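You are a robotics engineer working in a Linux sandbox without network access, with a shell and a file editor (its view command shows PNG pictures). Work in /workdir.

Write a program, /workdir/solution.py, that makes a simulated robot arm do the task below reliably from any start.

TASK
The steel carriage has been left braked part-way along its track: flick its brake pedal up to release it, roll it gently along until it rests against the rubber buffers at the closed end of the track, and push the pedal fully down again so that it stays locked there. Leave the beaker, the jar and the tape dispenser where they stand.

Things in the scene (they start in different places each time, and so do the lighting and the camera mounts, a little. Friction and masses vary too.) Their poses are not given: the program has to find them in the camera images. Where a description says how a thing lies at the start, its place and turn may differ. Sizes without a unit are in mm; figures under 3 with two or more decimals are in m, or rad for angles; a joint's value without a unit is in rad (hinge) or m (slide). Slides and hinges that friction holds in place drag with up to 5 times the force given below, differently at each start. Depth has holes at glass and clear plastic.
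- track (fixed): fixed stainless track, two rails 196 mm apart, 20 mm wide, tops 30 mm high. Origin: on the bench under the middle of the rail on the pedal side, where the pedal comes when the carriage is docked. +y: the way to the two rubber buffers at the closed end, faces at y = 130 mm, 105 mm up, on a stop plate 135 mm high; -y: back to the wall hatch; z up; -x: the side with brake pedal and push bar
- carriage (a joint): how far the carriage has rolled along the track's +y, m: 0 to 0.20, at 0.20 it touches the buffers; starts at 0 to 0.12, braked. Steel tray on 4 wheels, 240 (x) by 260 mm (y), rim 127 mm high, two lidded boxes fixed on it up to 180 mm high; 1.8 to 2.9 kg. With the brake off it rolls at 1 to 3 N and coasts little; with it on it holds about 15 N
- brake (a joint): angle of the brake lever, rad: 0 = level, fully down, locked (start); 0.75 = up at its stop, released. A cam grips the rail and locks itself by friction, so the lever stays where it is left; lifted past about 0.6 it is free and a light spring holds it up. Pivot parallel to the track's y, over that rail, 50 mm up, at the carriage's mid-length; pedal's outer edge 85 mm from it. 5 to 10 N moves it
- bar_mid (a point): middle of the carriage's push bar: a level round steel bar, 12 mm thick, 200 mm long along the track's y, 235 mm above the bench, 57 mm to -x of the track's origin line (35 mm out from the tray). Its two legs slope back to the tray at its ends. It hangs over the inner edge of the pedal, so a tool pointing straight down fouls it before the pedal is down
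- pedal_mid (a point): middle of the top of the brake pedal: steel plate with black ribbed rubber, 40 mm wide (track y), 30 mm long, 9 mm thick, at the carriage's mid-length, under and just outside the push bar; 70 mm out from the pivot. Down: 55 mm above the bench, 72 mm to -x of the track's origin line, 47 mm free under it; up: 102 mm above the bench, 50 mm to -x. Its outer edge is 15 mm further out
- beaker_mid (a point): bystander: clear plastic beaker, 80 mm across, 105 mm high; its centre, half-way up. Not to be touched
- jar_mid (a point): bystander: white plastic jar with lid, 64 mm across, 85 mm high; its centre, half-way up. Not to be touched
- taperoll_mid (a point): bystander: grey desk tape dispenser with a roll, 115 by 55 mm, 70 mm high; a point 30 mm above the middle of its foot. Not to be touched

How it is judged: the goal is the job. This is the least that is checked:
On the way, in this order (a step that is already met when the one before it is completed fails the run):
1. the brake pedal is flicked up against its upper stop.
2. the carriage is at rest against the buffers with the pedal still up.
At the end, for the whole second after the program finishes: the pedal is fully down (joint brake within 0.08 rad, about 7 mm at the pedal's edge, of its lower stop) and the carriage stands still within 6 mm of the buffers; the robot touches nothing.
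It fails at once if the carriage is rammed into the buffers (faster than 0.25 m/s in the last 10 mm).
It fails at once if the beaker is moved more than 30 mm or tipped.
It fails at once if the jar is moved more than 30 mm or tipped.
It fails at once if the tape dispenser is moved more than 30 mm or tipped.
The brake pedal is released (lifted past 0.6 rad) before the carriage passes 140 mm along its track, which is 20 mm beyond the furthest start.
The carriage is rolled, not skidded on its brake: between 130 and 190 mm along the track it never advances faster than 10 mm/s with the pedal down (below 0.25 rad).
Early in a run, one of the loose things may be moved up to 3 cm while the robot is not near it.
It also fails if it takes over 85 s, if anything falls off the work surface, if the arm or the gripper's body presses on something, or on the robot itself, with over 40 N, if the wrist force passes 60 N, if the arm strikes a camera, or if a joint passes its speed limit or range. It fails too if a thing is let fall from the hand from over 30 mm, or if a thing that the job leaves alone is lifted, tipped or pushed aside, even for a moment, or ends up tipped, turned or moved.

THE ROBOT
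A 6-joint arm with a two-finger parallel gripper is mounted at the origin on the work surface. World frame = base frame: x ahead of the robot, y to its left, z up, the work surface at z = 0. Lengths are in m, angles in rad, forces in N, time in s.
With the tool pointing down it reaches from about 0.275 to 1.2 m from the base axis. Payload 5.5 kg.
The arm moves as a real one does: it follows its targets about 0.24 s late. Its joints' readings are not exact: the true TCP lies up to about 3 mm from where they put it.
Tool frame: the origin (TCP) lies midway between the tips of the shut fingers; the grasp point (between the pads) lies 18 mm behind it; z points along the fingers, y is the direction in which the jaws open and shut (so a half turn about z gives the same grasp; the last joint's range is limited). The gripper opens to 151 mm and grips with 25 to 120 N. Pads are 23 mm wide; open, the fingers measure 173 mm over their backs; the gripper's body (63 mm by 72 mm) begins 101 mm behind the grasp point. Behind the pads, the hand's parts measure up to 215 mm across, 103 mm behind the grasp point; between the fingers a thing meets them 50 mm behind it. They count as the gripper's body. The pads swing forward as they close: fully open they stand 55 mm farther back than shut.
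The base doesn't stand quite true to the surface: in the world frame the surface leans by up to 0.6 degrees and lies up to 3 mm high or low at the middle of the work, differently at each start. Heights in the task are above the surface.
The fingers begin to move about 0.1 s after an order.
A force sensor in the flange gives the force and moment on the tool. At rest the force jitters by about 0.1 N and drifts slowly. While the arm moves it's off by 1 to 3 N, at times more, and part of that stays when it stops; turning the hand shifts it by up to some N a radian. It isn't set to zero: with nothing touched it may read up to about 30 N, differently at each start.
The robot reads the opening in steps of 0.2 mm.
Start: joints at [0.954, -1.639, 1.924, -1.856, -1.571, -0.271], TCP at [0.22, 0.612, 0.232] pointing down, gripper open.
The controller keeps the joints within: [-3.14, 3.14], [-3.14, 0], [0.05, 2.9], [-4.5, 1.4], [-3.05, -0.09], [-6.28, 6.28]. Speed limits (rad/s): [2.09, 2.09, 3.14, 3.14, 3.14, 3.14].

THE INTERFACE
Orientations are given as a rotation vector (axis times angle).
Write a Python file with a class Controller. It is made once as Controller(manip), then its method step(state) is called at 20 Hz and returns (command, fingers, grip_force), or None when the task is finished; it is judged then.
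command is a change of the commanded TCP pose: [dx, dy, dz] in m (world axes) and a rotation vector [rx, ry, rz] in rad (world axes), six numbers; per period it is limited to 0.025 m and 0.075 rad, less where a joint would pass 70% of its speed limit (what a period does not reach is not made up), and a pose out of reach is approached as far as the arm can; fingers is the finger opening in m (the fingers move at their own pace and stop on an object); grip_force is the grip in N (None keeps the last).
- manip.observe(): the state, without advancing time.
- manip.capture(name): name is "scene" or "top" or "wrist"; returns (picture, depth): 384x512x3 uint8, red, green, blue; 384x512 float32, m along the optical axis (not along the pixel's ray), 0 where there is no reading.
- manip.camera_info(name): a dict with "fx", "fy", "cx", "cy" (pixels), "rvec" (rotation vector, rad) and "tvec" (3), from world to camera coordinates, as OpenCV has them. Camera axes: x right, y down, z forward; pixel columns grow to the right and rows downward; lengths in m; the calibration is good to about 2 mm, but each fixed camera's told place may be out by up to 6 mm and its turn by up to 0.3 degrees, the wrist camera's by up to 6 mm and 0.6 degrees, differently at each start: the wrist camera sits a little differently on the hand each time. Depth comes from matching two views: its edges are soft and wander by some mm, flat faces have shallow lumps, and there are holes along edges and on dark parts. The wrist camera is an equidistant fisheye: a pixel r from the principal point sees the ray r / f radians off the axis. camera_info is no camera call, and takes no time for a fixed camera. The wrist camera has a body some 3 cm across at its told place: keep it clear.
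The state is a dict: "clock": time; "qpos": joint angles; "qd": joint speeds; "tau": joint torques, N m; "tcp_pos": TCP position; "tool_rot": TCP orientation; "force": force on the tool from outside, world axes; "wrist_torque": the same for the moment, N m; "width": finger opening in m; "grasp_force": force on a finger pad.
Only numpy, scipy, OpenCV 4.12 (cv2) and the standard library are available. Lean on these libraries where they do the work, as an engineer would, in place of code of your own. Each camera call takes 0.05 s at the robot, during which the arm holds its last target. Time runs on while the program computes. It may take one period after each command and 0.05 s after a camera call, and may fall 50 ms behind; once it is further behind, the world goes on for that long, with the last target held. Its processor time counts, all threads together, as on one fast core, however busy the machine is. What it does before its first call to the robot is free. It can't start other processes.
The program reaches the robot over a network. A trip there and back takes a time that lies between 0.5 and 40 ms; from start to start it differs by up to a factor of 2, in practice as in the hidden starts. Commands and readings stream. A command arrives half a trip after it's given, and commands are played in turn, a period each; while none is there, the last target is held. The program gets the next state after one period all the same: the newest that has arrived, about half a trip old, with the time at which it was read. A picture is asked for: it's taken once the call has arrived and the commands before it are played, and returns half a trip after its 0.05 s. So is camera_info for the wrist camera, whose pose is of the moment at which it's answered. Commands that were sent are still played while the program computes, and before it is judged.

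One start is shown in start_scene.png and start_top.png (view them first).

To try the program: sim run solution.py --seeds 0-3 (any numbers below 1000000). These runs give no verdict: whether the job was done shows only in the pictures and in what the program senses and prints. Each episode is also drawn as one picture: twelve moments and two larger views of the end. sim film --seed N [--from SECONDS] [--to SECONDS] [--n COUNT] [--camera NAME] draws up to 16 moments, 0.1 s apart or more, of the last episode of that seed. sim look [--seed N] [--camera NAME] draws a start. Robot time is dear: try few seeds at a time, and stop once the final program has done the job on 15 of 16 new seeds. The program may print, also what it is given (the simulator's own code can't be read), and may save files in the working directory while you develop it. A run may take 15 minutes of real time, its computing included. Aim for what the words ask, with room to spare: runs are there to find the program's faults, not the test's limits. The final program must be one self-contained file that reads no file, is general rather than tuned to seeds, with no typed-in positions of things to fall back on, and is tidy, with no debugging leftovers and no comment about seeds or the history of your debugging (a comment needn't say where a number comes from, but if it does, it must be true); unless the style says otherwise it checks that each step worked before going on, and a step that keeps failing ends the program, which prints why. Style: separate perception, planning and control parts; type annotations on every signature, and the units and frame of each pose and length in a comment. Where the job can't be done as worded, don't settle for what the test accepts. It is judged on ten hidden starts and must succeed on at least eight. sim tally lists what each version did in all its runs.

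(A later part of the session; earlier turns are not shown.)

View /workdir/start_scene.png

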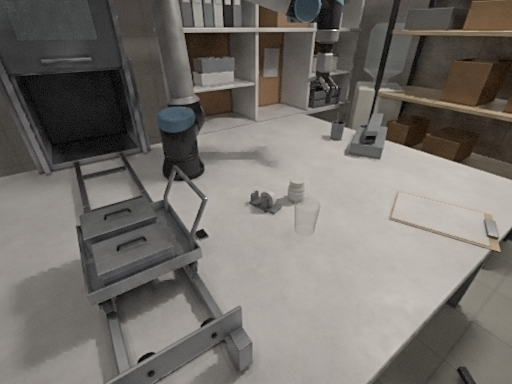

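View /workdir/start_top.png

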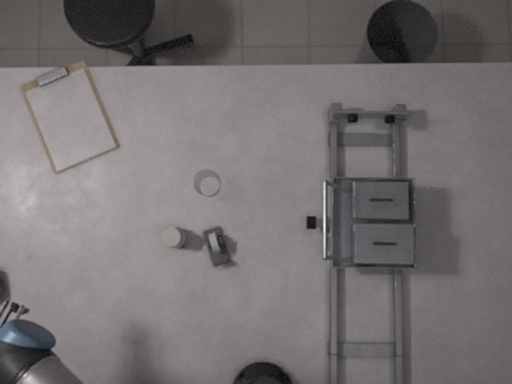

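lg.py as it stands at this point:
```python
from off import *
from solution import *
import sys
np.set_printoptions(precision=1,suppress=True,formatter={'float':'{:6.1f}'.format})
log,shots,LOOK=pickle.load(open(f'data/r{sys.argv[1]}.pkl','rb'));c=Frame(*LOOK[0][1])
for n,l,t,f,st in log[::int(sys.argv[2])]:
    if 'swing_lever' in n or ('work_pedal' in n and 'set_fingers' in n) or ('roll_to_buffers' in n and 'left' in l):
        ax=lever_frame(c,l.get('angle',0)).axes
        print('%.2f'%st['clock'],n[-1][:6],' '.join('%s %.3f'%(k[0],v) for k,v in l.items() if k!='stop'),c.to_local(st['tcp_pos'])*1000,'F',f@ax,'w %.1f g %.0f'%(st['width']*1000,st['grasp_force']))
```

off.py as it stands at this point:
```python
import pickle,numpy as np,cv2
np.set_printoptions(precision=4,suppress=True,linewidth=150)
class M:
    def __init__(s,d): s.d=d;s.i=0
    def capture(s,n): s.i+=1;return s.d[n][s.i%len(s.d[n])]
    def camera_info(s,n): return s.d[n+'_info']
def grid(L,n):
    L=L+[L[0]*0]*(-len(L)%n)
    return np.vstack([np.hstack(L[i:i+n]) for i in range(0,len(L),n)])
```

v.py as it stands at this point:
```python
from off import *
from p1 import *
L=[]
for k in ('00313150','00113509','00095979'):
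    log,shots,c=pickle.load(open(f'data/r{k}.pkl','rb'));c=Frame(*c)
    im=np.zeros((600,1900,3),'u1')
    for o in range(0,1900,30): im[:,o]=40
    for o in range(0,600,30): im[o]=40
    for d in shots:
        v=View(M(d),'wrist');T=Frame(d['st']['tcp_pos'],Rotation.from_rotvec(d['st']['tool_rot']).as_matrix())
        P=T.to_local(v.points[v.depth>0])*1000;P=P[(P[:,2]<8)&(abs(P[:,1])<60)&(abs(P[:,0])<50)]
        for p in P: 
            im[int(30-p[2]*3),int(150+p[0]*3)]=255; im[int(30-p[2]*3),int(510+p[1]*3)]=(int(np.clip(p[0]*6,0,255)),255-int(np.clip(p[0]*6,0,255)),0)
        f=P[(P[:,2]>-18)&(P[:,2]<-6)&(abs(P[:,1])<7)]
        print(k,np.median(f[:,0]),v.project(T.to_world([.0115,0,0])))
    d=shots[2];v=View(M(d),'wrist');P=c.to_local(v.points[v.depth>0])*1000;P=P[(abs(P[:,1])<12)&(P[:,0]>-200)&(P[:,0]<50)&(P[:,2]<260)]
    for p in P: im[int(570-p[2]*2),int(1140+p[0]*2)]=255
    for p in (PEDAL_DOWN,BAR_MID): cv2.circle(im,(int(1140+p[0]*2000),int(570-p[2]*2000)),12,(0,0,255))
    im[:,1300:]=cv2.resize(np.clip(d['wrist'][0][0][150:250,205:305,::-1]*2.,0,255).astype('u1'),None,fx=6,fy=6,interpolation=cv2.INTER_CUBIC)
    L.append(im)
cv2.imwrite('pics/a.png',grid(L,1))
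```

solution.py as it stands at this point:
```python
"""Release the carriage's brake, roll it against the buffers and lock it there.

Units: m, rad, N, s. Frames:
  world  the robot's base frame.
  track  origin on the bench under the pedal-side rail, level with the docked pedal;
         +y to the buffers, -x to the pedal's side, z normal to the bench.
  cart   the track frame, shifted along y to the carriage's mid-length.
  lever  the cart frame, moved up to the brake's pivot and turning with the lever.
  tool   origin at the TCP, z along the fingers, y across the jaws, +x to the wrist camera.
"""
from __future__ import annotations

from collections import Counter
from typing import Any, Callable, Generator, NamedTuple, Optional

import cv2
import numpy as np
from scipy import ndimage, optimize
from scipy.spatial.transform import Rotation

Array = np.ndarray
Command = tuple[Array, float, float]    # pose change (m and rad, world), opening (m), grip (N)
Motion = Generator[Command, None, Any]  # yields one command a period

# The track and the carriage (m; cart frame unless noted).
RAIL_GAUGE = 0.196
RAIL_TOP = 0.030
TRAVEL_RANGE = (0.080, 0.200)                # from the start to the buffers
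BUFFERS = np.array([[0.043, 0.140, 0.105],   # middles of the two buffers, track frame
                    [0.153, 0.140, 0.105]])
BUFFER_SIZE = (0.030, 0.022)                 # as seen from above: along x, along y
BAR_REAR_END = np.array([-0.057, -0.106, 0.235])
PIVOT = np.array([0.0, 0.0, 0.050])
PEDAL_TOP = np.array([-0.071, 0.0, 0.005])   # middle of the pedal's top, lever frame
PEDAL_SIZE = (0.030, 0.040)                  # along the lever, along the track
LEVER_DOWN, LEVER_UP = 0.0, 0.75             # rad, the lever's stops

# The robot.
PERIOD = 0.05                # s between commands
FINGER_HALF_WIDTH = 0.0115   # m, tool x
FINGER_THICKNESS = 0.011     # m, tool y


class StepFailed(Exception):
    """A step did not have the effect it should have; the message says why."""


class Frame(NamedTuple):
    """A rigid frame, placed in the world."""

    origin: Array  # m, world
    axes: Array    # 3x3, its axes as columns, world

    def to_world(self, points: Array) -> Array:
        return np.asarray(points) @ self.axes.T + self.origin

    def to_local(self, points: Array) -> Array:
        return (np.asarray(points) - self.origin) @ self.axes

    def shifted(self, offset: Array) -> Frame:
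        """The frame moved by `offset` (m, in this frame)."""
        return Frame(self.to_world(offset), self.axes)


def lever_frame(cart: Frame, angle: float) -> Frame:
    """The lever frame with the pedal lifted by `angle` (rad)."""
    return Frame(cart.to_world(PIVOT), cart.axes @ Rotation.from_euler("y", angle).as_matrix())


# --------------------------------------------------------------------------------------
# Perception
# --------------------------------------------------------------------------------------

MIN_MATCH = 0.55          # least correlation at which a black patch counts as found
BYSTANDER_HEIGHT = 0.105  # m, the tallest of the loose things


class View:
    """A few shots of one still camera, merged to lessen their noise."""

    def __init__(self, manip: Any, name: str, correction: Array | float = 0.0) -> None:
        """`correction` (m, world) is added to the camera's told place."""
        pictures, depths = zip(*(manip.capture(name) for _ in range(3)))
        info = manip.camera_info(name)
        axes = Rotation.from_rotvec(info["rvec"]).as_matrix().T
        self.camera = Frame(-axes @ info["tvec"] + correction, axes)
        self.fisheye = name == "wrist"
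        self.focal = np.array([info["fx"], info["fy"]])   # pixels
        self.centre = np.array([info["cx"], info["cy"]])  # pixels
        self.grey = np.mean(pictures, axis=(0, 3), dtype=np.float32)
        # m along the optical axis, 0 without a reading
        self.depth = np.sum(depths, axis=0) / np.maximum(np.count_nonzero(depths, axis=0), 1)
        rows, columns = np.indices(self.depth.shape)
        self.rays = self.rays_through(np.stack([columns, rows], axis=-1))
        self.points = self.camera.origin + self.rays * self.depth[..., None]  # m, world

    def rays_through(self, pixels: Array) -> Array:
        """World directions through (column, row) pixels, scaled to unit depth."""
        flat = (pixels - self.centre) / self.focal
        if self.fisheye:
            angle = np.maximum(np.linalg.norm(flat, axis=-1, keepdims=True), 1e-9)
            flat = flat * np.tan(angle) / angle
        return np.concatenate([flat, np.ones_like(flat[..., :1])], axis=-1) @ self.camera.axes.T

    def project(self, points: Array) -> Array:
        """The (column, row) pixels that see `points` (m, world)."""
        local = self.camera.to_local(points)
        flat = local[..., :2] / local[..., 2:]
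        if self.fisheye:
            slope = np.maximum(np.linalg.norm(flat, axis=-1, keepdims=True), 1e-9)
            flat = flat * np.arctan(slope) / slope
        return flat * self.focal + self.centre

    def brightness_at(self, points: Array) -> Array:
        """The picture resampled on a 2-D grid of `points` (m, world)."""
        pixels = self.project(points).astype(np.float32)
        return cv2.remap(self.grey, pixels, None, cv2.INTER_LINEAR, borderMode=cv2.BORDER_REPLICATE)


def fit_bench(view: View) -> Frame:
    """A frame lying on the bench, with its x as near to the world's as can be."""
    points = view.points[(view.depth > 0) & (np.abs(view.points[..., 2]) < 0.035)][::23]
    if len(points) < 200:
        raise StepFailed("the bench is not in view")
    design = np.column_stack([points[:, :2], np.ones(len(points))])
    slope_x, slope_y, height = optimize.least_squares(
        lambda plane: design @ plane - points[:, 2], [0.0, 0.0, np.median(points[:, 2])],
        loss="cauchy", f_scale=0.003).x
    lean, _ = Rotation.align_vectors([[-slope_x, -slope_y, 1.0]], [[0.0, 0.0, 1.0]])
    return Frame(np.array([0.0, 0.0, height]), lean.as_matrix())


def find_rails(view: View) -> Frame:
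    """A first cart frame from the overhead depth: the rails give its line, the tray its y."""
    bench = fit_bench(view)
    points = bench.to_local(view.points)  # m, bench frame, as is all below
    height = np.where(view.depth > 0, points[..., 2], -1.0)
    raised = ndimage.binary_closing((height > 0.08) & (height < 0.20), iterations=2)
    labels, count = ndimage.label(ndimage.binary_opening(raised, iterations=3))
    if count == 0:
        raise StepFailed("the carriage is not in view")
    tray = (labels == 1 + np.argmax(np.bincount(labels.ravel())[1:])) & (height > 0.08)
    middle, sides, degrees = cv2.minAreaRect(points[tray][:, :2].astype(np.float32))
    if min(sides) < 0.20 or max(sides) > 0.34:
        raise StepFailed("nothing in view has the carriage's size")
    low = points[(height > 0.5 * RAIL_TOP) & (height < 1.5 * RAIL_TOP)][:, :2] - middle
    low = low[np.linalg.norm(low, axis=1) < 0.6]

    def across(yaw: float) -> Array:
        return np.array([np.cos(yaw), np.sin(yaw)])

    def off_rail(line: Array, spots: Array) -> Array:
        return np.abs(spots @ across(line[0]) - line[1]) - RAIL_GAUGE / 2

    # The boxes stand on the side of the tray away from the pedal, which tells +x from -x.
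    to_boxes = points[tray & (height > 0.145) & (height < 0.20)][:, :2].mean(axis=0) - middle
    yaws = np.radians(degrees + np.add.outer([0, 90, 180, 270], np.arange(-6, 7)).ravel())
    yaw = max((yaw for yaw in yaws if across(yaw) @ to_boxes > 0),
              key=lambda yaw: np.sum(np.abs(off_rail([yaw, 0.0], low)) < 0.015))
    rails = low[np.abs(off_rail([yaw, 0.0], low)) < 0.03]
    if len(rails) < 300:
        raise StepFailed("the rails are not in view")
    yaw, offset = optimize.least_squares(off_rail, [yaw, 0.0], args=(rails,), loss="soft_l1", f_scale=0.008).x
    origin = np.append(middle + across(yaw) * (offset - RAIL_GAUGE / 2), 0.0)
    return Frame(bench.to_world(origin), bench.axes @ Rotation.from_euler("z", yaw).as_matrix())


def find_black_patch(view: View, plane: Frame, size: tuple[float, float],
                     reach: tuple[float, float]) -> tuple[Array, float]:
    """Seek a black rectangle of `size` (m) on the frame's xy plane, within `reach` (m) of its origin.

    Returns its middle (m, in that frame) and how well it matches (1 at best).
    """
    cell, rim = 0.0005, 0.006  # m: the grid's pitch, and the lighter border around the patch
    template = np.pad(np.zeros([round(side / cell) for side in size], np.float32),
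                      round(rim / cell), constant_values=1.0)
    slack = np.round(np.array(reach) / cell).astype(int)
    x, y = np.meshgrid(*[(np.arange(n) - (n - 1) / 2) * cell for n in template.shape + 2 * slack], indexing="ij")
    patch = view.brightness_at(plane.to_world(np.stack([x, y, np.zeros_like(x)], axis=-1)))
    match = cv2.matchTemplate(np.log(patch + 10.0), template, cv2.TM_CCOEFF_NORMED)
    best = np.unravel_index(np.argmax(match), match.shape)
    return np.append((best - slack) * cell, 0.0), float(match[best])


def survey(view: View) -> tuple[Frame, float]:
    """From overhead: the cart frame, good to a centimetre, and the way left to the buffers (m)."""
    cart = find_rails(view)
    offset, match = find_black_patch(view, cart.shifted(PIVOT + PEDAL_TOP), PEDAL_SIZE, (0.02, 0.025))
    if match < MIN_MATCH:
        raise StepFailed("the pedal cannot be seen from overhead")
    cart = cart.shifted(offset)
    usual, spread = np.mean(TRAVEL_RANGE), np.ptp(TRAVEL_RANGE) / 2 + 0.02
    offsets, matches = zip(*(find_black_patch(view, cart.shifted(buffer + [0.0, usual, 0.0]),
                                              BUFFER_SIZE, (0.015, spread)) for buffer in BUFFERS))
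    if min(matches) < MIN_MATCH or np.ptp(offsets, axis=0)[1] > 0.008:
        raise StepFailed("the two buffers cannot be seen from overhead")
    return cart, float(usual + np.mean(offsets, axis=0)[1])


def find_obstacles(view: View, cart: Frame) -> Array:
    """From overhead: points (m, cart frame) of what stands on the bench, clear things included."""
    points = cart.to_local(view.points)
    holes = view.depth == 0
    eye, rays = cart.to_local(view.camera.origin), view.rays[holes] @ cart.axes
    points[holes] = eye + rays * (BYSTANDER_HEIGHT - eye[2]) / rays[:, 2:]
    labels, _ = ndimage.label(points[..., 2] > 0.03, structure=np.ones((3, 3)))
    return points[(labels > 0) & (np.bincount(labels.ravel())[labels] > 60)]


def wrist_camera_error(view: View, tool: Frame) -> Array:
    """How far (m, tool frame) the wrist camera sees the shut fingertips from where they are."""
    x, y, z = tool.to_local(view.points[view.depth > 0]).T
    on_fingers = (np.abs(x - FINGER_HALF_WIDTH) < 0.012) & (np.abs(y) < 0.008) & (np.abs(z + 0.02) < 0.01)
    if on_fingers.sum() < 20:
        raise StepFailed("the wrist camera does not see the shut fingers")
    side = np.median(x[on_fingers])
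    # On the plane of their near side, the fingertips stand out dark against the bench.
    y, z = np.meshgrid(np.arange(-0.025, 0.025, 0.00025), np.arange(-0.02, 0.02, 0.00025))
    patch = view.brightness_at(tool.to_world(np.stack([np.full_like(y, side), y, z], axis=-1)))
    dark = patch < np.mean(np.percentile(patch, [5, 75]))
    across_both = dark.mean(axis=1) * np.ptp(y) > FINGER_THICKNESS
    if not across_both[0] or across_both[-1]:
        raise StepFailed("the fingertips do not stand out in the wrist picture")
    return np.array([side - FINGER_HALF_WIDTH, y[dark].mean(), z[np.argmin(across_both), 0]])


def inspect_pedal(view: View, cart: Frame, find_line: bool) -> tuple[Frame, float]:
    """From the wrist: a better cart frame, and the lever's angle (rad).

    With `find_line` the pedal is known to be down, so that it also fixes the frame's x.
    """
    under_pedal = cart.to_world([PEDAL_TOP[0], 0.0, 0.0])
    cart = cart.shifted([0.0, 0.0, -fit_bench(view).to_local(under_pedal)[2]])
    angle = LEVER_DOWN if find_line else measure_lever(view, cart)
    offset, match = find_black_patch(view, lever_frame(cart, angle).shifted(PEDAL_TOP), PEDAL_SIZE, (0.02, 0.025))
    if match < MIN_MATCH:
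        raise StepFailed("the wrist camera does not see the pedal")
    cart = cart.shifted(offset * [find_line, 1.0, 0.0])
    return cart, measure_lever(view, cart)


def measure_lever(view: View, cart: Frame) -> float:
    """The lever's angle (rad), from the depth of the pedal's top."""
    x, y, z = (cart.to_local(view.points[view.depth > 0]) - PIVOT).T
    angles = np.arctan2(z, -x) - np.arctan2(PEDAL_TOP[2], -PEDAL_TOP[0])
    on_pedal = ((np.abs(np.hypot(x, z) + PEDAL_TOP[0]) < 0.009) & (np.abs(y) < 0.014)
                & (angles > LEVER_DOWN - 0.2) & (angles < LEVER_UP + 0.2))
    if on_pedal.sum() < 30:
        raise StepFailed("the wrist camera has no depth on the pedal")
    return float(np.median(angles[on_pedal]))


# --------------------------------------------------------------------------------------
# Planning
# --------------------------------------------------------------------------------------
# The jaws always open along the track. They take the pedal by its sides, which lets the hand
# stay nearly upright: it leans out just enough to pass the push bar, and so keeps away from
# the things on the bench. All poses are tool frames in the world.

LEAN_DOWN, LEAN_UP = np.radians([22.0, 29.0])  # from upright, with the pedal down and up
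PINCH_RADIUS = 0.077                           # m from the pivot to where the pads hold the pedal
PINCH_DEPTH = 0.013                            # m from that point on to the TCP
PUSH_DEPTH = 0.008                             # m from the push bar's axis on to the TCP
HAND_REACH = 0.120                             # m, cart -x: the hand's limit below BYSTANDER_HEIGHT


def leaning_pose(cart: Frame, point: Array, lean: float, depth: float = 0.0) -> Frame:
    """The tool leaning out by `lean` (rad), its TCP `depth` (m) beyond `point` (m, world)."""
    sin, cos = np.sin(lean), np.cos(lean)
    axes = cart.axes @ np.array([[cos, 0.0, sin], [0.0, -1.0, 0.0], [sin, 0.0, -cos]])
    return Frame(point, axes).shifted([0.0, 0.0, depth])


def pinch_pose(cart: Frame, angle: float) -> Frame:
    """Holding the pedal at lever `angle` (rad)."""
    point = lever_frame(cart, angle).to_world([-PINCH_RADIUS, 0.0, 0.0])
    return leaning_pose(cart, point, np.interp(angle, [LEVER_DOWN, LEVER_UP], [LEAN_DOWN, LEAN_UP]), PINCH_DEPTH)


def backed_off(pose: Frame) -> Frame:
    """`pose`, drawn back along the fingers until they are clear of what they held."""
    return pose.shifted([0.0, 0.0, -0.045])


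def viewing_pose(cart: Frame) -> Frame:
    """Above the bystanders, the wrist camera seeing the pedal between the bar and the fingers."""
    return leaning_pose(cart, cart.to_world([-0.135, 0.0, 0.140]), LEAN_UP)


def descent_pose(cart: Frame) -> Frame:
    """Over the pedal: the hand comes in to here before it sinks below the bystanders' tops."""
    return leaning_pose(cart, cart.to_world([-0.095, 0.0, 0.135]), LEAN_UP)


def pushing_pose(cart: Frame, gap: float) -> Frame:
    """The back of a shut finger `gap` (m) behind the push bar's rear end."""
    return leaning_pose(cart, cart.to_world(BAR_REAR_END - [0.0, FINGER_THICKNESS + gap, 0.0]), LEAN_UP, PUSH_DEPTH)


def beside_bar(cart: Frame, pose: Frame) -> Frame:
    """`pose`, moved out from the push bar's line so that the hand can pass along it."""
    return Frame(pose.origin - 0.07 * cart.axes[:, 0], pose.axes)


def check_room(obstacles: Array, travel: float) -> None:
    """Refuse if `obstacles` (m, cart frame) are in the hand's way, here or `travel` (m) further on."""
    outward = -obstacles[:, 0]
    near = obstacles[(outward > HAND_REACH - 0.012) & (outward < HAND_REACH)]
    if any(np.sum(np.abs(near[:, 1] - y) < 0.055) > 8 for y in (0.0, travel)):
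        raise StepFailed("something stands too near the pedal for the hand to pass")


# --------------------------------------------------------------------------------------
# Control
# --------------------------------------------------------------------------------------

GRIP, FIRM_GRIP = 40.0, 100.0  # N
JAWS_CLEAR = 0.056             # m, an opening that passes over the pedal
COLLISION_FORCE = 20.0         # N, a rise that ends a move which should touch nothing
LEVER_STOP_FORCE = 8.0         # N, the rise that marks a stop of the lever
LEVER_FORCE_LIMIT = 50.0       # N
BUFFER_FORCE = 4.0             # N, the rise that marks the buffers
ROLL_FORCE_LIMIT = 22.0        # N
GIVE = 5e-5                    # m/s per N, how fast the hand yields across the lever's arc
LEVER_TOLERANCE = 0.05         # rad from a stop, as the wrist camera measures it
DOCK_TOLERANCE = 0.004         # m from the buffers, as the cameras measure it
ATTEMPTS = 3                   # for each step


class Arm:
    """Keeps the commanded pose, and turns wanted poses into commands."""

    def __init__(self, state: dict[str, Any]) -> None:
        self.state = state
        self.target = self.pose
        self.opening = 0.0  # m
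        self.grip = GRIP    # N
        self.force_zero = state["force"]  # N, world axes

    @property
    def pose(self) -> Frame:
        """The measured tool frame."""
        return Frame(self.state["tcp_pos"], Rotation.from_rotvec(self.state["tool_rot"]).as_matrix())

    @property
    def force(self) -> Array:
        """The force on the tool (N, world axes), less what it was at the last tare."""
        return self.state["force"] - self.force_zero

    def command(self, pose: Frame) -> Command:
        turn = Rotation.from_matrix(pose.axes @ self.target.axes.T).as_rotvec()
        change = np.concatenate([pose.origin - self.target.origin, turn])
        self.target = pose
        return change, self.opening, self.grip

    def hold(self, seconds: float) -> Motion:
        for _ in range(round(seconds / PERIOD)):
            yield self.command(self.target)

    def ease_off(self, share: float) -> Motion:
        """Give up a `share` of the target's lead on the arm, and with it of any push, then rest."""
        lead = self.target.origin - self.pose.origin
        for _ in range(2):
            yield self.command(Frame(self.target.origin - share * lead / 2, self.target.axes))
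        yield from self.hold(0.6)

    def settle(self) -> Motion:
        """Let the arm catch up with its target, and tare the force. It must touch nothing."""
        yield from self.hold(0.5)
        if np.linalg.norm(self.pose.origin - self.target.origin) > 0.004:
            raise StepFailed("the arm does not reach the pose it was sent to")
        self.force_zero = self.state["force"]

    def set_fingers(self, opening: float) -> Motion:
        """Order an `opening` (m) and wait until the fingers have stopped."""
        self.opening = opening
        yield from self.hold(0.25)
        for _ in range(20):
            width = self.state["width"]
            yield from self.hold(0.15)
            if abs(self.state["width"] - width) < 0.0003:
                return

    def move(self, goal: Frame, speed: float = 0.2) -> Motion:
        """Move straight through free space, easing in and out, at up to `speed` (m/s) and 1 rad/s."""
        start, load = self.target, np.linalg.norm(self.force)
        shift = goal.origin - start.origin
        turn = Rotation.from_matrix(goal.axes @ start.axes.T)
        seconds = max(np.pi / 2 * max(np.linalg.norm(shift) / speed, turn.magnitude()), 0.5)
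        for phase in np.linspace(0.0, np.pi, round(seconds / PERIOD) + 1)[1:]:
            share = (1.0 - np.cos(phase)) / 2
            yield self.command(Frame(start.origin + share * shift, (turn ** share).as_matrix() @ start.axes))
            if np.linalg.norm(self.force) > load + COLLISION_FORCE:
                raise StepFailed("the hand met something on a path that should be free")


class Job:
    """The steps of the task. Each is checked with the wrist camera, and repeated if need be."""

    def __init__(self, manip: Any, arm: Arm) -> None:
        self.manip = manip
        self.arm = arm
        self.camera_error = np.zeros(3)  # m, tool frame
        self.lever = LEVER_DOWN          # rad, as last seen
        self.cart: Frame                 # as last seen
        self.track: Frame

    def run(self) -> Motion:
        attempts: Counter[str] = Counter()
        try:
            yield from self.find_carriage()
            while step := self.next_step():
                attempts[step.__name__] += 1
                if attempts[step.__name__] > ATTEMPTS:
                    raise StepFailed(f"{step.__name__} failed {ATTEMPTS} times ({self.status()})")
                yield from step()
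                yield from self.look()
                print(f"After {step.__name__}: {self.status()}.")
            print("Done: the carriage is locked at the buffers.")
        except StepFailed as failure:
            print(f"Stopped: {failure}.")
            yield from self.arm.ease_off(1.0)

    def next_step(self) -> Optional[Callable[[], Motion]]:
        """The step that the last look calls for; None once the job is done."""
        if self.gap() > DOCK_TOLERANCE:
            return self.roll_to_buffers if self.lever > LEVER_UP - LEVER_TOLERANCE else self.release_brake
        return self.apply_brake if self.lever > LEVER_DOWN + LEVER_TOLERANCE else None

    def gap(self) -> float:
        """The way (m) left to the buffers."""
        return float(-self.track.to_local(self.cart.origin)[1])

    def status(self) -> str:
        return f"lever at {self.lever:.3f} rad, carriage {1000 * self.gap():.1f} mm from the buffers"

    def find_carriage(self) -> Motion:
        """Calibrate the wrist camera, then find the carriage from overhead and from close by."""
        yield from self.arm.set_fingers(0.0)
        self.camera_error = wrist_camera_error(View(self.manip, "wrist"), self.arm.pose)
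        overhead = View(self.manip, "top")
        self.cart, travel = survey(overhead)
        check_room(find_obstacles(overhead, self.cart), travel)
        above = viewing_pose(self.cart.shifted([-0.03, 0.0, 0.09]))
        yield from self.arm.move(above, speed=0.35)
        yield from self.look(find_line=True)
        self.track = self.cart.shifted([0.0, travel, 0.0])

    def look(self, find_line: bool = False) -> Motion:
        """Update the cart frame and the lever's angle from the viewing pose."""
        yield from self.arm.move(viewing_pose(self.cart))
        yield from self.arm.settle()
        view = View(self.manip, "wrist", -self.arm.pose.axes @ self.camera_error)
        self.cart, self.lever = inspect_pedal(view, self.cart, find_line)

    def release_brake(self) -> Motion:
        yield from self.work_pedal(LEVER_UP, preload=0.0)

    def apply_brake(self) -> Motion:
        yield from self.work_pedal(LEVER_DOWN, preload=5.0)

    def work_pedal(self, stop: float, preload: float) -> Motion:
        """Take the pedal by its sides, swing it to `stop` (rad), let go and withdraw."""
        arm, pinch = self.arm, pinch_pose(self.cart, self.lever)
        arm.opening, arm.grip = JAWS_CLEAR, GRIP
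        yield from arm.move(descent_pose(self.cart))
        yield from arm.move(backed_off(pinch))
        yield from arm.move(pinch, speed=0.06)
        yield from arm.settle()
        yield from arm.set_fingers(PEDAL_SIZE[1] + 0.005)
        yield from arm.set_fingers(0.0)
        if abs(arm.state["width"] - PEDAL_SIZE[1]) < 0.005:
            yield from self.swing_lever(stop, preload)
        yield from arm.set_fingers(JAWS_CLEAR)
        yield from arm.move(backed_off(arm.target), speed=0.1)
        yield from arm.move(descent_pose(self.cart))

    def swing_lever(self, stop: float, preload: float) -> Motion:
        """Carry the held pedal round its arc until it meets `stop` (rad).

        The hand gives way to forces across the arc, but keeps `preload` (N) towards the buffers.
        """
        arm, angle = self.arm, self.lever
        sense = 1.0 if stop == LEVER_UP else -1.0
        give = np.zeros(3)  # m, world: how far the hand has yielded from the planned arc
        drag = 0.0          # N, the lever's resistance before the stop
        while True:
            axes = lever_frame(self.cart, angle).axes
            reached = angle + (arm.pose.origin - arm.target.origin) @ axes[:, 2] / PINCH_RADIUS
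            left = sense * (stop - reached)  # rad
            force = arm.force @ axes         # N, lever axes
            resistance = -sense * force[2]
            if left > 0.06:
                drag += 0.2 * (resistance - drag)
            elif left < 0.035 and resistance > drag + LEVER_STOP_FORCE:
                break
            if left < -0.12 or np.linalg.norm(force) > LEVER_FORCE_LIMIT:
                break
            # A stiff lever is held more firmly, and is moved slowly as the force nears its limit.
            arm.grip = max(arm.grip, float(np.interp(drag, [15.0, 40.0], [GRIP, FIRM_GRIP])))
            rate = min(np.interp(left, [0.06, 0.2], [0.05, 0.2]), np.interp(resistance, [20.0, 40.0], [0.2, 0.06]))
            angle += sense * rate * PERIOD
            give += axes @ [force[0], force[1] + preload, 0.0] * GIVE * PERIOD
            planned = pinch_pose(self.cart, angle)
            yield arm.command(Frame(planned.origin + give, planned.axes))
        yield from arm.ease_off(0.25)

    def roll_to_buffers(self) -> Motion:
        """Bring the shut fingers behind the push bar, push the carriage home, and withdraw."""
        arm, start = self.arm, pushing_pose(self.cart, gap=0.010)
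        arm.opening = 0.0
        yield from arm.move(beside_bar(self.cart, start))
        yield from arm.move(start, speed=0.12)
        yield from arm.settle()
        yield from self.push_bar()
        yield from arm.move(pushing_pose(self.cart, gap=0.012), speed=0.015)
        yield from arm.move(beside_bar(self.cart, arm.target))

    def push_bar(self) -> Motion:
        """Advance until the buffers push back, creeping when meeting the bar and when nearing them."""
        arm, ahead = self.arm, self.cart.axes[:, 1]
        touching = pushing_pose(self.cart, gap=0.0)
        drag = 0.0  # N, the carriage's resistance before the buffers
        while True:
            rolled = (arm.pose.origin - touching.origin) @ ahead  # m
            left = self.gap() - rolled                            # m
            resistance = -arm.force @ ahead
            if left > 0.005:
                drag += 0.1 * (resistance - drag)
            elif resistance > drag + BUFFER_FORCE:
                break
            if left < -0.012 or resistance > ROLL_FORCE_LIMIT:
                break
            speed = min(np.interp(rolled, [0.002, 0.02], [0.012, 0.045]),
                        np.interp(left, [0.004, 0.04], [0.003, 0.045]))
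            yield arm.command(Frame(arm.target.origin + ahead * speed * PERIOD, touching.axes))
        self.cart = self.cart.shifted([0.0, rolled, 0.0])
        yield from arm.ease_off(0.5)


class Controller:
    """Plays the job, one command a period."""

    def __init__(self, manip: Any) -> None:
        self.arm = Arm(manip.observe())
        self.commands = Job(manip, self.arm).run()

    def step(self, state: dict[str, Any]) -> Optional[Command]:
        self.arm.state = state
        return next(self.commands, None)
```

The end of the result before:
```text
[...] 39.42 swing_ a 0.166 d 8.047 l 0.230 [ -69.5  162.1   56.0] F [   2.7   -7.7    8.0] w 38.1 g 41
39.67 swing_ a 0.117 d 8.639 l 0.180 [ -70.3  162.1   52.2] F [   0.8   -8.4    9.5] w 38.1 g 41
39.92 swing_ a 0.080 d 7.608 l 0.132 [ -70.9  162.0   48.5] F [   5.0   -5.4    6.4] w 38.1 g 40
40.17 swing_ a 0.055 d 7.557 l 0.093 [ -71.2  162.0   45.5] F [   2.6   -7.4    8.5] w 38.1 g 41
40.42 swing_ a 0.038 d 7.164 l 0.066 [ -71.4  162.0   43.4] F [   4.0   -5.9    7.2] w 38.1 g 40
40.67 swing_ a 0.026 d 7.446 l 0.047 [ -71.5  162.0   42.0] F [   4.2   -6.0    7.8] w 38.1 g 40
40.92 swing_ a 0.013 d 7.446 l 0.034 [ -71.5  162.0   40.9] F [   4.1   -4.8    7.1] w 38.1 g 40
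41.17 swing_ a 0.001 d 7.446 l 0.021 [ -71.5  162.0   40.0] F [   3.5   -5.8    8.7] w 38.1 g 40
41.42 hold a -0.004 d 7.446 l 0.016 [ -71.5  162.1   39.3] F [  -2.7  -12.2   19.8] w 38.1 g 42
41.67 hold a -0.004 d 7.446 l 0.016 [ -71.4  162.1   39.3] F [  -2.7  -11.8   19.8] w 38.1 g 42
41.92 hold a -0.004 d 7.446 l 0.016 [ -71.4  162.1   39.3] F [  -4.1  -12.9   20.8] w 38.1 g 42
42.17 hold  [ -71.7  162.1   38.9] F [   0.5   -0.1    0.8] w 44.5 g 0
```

```bash
cd /workdir; python3 - <<'E'
s=open('solution.py').read()
def rep(a,b,n=1):
    global s
    assert s.count(a)==n,a
    s=s.replace(a,b)
rep(', 0.140, 0.105]',', 0.141, 0.105]',2)
rep('''            if left > 0.005:
                drag += 0.1 * (resistance - drag)
            elif resistance > drag + BUFFER_FORCE:
                break
''','''            if left > 0.007:
                drag += 0.1 * (resistance - drag)
            elif resistance > drag + BUFFER_FORCE:
                self.track = self.cart.shifted([0.0, rolled, 0.0])  # touch is surer than the overhead view
                break
''')
rep('[0.004, 0.04], [0.003, 0.045]','[0.006, 0.045], [0.003, 0.045]')
rep('# m from the buffers, as the cameras measure it','# m from the buffers, as the wrist camera measures it')
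open('solution.py','w').write(s)
E
cat solution.py tail.py > dev.py;  sim run dev.py --seeds 5-10
```

View /workdir/pics/film_14_1.png

```text
seed 5: ran (48.72 s, 0.33 s of it while the program computed)
  peaks (forces smoothed over 0.04 s; joint_speed as a share of its limit): {'wrist_N': 24.15, 'joint_speed': 0.21}
  printed:
    cam [3.2 1.3 1.8]
    look [2.5 0.5 3.1] 0.017 match 0.87
    look [-0.   0.5  0.2] 0.753 match 0.87
    After release_brake: lever at 0.753 rad, carriage 194.0 mm from the buffers.
    look [-0.  0.  0.] 0.76 match 0.86
    After roll_to_buffers: lever at 0.760 rad, carriage -0.0 mm from the buffers.
    look [ 0.  -0.   0.1] 0.022 match 0.87
    After apply_brake: lever at 0.022 rad, carriage -0.0 mm from the buffers.
    Done: the carriage is locked at the buffers.
    00034575
    release_brake drag 5.4 left -0.0036 maxF 17.3 endF 16.0
    roll_to_buffers drag 4.7 left 0.0009 maxF 15.8 endF 12.8
    apply_brake drag 6.3 left 0.0228 maxF 24.7 endF 22.7
seed 6: ran (47.31 s, 0.33 s of it while the program computed)
  peaks (forces smoothed over 0.04 s; joint_speed as a share of its limit): {'wrist_N': 25.75, 'joint_speed': 0.21}
  printed:
    cam [-0.8  1.2 -5.5]
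    look [-0.  -1.  -4.1] 0.019 match 0.9
    look [-0.   0.5  0.3] 0.761 match 0.87
    After release_brake: lever at 0.761 rad, carriage 78.3 mm from the buffers.
    look [-0.   0.5 -0.2] 0.77 match 0.87
    After roll_to_buffers: lever at 0.770 rad, carriage -0.5 mm from the buffers.
    look [-0.  -0.5  0.1] 0.023 match 0.89
    After apply_brake: lever at 0.023 rad, carriage 0.0 mm from the buffers.
    Done: the carriage is locked at the buffers.
    00193323
    release_brake drag 5.4 left -0.0102 maxF 16.3 endF 15.4
    roll_to_buffers drag 4.8 left -0.0027 maxF 13.7 endF 11.5
    apply_brake drag 6.1 left 0.0254 maxF 24.9 endF 23.3
seed 7: ran (48.62 s, 0.28 s of it while the program computed)
  peaks (forces smoothed over 0.04 s; joint_speed as a share of its limit): {'wrist_N': 27.09, 'joint_speed': 0.21}
  printed:
    cam [-1.1 -2.  -3.5]
    look [-0.  -1.  -2.7] 0.02 match 0.89
    look [-0.  -0.   0.3] 0.761 match 0.84
    After release_brake: lever at 0.761 rad, carriage 165.0 mm from the buffers.
    look [ 0.  -0.5 -0.7] 0.772 match 0.82
    After roll_to_buffers: lever at 0.772 rad, carriage 0.5 mm from the buffers.
    look [ 0.  -2.   0.1] 0.021 match 0.89
    After apply_brake: lever at 0.021 rad, carriage 2.5 mm from the buffers.
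    Done: the carriage is locked at the buffers.
    00051968
    release_brake drag 6.5 left -0.0082 maxF 17.7 endF 16.9
    roll_to_buffers drag 6.1 left -0.0013 maxF 14.5 endF 11.6
    apply_brake drag 7.4 left 0.0272 maxF 27.5 endF 25.2
seed 8: ran (46.6 s, 0.42 s of it while the program computed)
  peaks (forces smoothed over 0.04 s; joint_speed as a share of its limit): {'wrist_N': 33.68, 'joint_speed': 0.2}
  printed:
    cam [-1.9 -1.8 -3.7]
    look [-3.   2.  -2.5] 0.014 match 0.82
    look [-0.   1.5  0.2] 0.756 match 0.78
    After release_brake: lever at 0.756 rad, carriage 93.5 mm from the buffers.
    look [-0.   1.5 -0. ] 0.758 match 0.78
    After roll_to_buffers: lever at 0.758 rad, carriage -1.5 mm from the buffers.
    look [ 0.  -1.   0.1] 0.027 match 0.84
    After apply_brake: lever at 0.027 rad, carriage -0.5 mm from the buffers.
    Done: the carriage is locked at the buffers.
    00084592
    release_brake drag 7.1 left -0.0035 maxF 18.6 endF 17.7
    roll_to_buffers drag 6.2 left 0.0000 maxF 16.1 endF 13.5
    apply_brake drag 7.6 left 0.0198 maxF 32.3 endF 24.1
seed 9: ran (46.74 s, 0.2 s of it while the program computed)
  peaks (forces smoothed over 0.04 s; joint_speed as a share of its limit): {'wrist_N': 30.29, 'joint_speed': 0.22}
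  printed:
    cam [ 0.6  2.5 -3.7]
    look [ 6.  -5.   3.1] 0.015 match 0.87
    look [ 0.  -0.   0.2] 0.737 match 0.87
    After release_brake: lever at 0.737 rad, carriage 115.3 mm from the buffers.
    look [-0.   1.  -0.1] 0.738 match 0.86
    After roll_to_buffers: lever at 0.738 rad, carriage -1.0 mm from the buffers.
    look [ 0.  -1.5  0.1] 0.018 match 0.87
    After apply_brake: lever at 0.018 rad, carriage 0.5 mm from the buffers.
    Done: the carriage is locked at the buffers.
    00083974
    release_brake drag 6.3 left 0.0032 maxF 16.2 endF 15.1
    roll_to_buffers drag 2.8 left 0.0009 maxF 13.4 endF 11.5
    apply_brake drag 7.4 left 0.0036 maxF 28.0 endF 24.9
seed 10: ran (46.8 s, 0.21 s of it while the program computed)
  peaks (forces smoothed over 0.04 s; joint_speed as a share of its limit): {'wrist_N': 23.5, 'joint_speed': 0.2}
  printed:
    cam [-4.2 -4.3  0.5]
    look [4.5 4.5 4.9] 0.012 match 0.87
    look [-0.   0.5  0.3] 0.753 match 0.86
    After release_brake: lever at 0.753 rad, carriage 139.7 mm from the buffers.
    look [-0.   1.   0.5] 0.761 match 0.86
    After roll_to_buffers: lever at 0.761 rad, carriage -1.0 mm from the buffers.
    look [-0.  -0.   0.1] 0.011 match 0.88
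    After apply_brake: lever at 0.011 rad, carriage -1.0 mm from the buffers.
    Done: the carriage is locked at the buffers.
    00516743
    release_brake drag 6.7 left -0.0064 maxF 18.2 endF 16.8
    roll_to_buffers drag 5.4 left 0.0029 maxF 17.5 endF 14.4
    apply_brake drag 6.5 left 0.0206 maxF 23.1 endF 21.7
seed 5 drawn, picture: /workdir/pics/film_20_5.png
seed 6 drawn, picture: /workdir/pics/film_20_6.png
seed 7 drawn, picture: /workdir/pics/film_20_7.png
seed 8 drawn, picture: /workdir/pics/film_20_8.png
seed 9 drawn, picture: /workdir/pics/film_20_9.png
seed 10 drawn, picture: /workdir/pics/film_20_10.png
6 run
```

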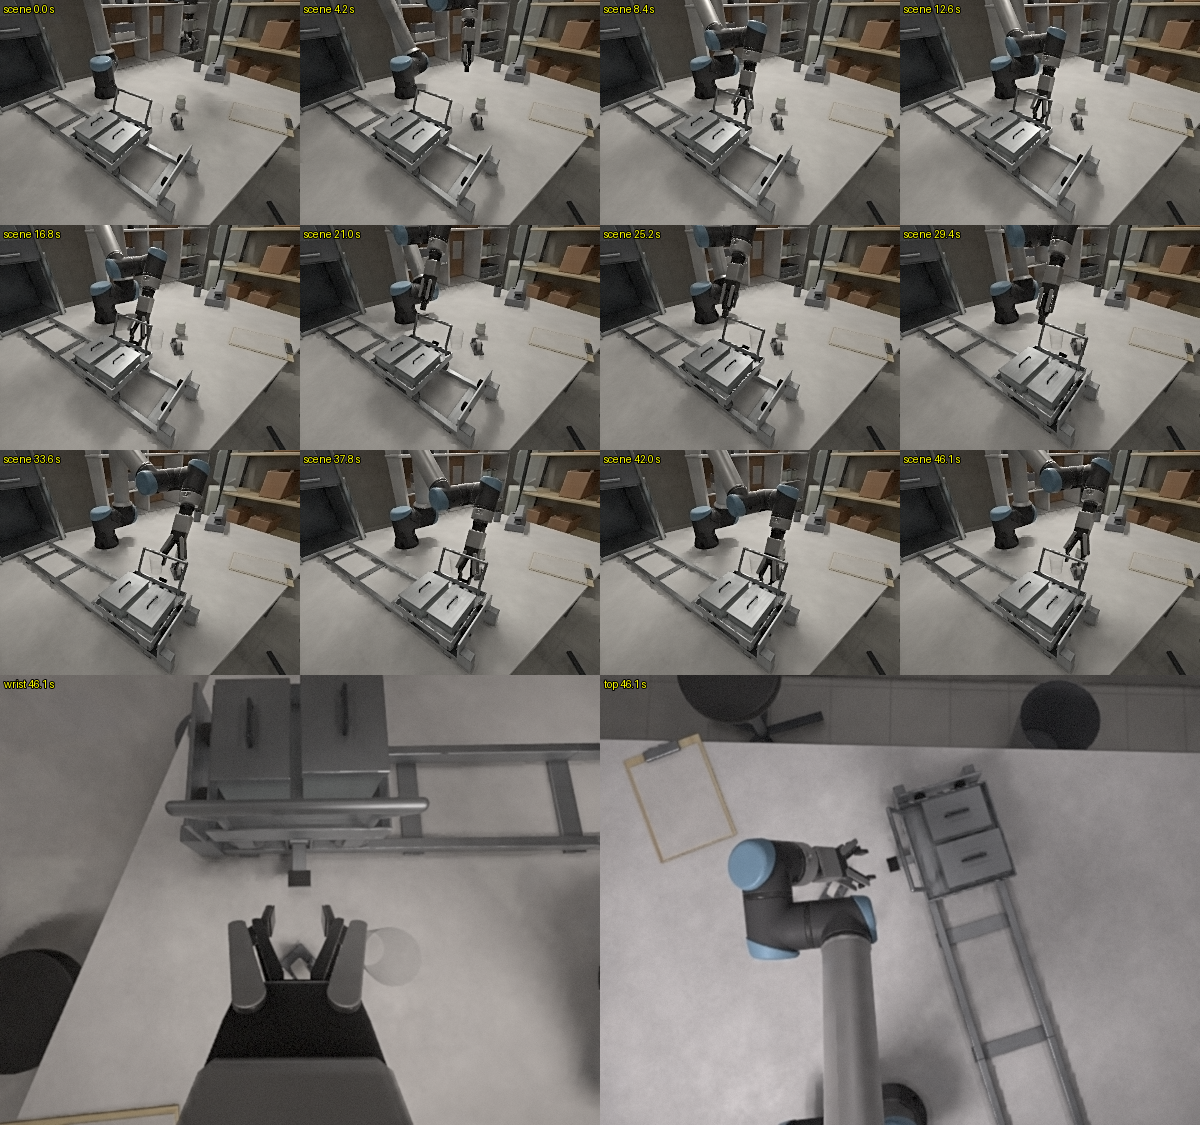

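```bash
cd /workdir; python3 lg.py 00051968 4 | tail -36 | sed -n '1,9p;28,40p'; echo; python3 lg.py 00084592 2 | tail -70 | head -20; cat > v.py <<'E'
from off import *
from solution import *
L=[]
for k in ('00051968','00084592','00083974'):
    log,shots,LOOK=pickle.load(open(f'data/r{k}.pkl','rb'))
    T=lambda d:Frame(d['st']['tcp_pos'],Rotation.from_rotvec(d['st']['tool_rot']).as_matrix())
    e=wrist_camera_error(View(M(shots[0]),'wrist'),T(shots[0]))
    for d,(c0,c,a) in zip(shots[2:],LOOK):
        v=View(M(d),'wrist',-T(d).axes@e);c=Frame(*c)
        im=cv2.resize(np.clip(np.mean([q[0] for q in d['wrist']],0)[...,::-1]*1.6,0,255).astype('u1'),None,fx=5,fy=5,interpolation=cv2.INTER_CUBIC)
        q=v.project(lever_frame(c,a).shifted(PEDAL_TOP).to_world([[-.015,-.02,0],[.015,-.02,0],[.015,.02,0],[-.015,.02,0]]))*5+2
        cv2.polylines(im,[q.round().astype('i4')],True,(0,0,255));L.append(im[550:1050,1030:1530])
cv2.imwrite('pics/a.png',grid(L,4))
import glob
for f in sorted(glob.glob('data/*.pkl')):
    d=pickle.load(open(f,'rb'))
    if not isinstance(d,dict): d=d[1][1]
    if 'top' not in d: continue
    v=View(M(d),'top');c,t=survey(v);o=find_obstacles(v,c)
    r=[]
    for y in (0,t):
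        u=-o[abs(o[:,1]-y)<.055,0]; r+=[u[u<.11].max(),np.r_[u[u>.11],9].min()]
    print(f,np.array(r))
E
python3 v.py
```

View /workdir/pics/a.png

```text
31.27 hold d 6.116 l -0.001 [ -52.6   49.4  227.9] F [   3.9  -12.4    3.3] w 0.0 g 6
31.47 hold d 6.116 l -0.001 [ -52.5   49.4  227.9] F [   3.5  -11.0    3.1] w -0.0 g 5
31.67 hold d 6.116 l -0.001 [ -52.5   49.3  227.9] F [   3.3  -10.7    3.0] w -0.0 g 5
38.29 hold  [ -48.9  165.8   92.0] F [   0.0    0.0    0.0] w 56.0 g 0
38.49 hold  [ -48.9  165.8   92.0] F [   0.2   -0.0   -0.3] w 45.3 g 0
38.69 hold  [ -48.9  165.8   91.9] F [   0.2   -0.2   -0.1] w 44.9 g 0
38.89 hold  [ -49.2  165.7   92.0] F [  -8.6   -6.8    9.5] w 38.3 g 39
39.09 swing_ a 0.762 d 0.112 l 0.770 [ -49.2  165.7   92.0] F [ -10.7   -6.0    0.7] w 38.3 g 39
39.29 swing_ a 0.722 d 1.048 l 0.766 [ -49.5  165.7   91.8] F [ -11.2   -7.0    2.5] w 38.3 g 39
43.09 swing_ a 0.036 d 7.189 l 0.064 [ -71.0  165.6   42.7] F [   4.5   -6.7    8.0] w 38.3 g 40
43.29 swing_ a 0.026 d 7.426 l 0.049 [ -71.1  165.7   41.5] F [   5.5   -5.3    6.5] w 38.3 g 40
43.49 swing_ a 0.016 d 7.426 l 0.038 [ -71.1  165.6   40.6] F [   4.6   -6.9    8.3] w 38.3 g 40
43.69 swing_ a 0.006 d 7.426 l 0.031 [ -71.1  165.7   40.1] F [   2.2   -9.3   13.4] w 38.3 g 41
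43.89 hold a 0.003 d 7.426 l 0.027 [ -71.1  165.8   39.6] F [   0.3  -13.2   21.5] w 38.3 g 42
44.09 hold a 0.003 d 7.426 l 0.027 [ -71.1  165.8   39.5] F [  -1.9  -14.2   22.4] w 38.3 g 42
44.29 hold a 0.003 d 7.426 l 0.027 [ -71.0  165.8   39.5] F [  -0.5  -12.2   21.1] w 38.3 g 42
44.49 hold  [ -71.0  165.8   39.5] F [  -0.8  -13.0   22.0] w 38.3 g 42
44.69 hold  [ -71.6  165.7   38.7] F [   0.9   -0.3   -1.0] w 51.2 g 0

29.27 hold d 6.157 l 0.000 [ -52.8  -22.0  228.3] F [  -0.4  -12.3    7.1] w 0.0 g 6
29.38 hold d 6.157 l 0.000 [ -52.8  -22.0  228.3] F [  -0.3  -11.9    7.0] w 0.0 g 6
29.48 hold d 6.157 l 0.000 [ -52.8  -22.0  228.3] F [  -0.3  -11.9    7.0] w 0.0 g 6
29.57 hold d 6.157 l 0.000 [ -52.8  -22.0  228.3] F [  -0.5  -11.6    6.9] w 0.0 g 6
36.20 hold  [ -49.7   96.5   91.9] F [  -0.3   -0.0    0.1] w 56.0 g 0
36.30 hold  [ -49.6   96.5   91.8] F [   0.1   -0.1   -0.2] w 49.7 g 0
36.40 hold  [ -49.6   96.5   91.8] F [  -0.1   -0.1    0.2] w 44.9 g 0
36.50 hold  [ -49.6   96.5   91.8] F [  -0.1   -0.2   -0.2] w 44.9 g 0
36.60 hold  [ -49.6   96.5   91.8] F [  -0.1    0.0    0.0] w 44.9 g 0
36.70 hold  [ -49.8   95.9   91.6] F [ -24.8  -36.4   27.0] w 39.1 g 21
36.80 hold  [ -50.2   95.5   91.4] F [ -16.9  -19.5   19.1] w 38.5 g 37
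36.90 hold  [ -50.2   95.5   91.4] F [ -16.5  -19.4   18.6] w 38.5 g 37
37.00 swing_ a 0.738 d 0.872 l 0.749 [ -50.2   95.5   91.4] F [ -24.8  -19.5    2.7] w 38.5 g 37
37.10 swing_ a 0.718 d 1.959 l 0.747 [ -50.4   95.5   91.3] F [ -25.1  -20.0    4.4] w 38.5 g 37
37.20 swing_ a 0.698 d 3.204 l 0.740 [ -50.8   95.5   90.9] F [ -23.8  -19.2    6.1] w 38.5 g 37
37.30 swing_ a 0.678 d 4.504 l 0.728 [ -51.5   95.5   90.3] F [ -20.5  -19.1    7.3] w 38.5 g 38
37.40 swing_ a 0.658 d 5.305 l 0.713 [ -52.3   95.5   89.3] F [ -16.1  -16.7    6.5] w 38.5 g 38
37.50 swing_ a 0.638 d 6.056 l 0.695 [ -53.2   95.4   88.3] F [ -11.5  -15.4    7.5] w 38.5 g 39
37.60 swing_ a 0.618 d 6.538 l 0.677 [ -54.1   95.4   87.2] F [  -7.5  -13.4    7.6] w 38.3 g 39
37.70 swing_ a 0.598 d 6.574 l 0.658 [ -55.1   95.3   86.0] F [  -5.1  -12.3    6.5] w 38.3 g 40
data/r00034575.pkl [0.0806 0.3154 0.0283 9.    ]
data/r00051968.pkl [0.084  0.2459 0.057  9.    ]
data/r00083974.pkl [0.0878 0.3693 0.059  0.399 ]
data/r00084592.pkl [0.0838 0.2796 0.0578 0.2596]
data/r00158211.pkl [0.0853 0.156  0.0543 0.2093]
data/r00193323.pkl [0.0821 0.3107 0.0562 0.4472]
data/r00313150.pkl [0.0901 0.3894 0.0575 0.4148]
data/r00516743.pkl [0.0825 0.4316 0.0523 9.    ]
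data/s0.pkl [0.0876 0.351  0.058  9.    ]
data/s1.pkl [0.0855 0.156  0.0522 0.208 ]
data/s2.pkl [0.0843 0.3894 0.0582 0.4147]
data/s3.pkl [0.0848 0.3794 0.0122 0.4243]
data/s4.pkl [0.0897 0.2842 0.0549 9.    ]
data/s5.pkl [0.0829 0.3154 0.0288 9.    ]
data/s6.pkl [0.09   0.3105 0.0551 0.447 ]
data/s7.pkl [0.0811 0.2454 0.0566 9.    ]
```

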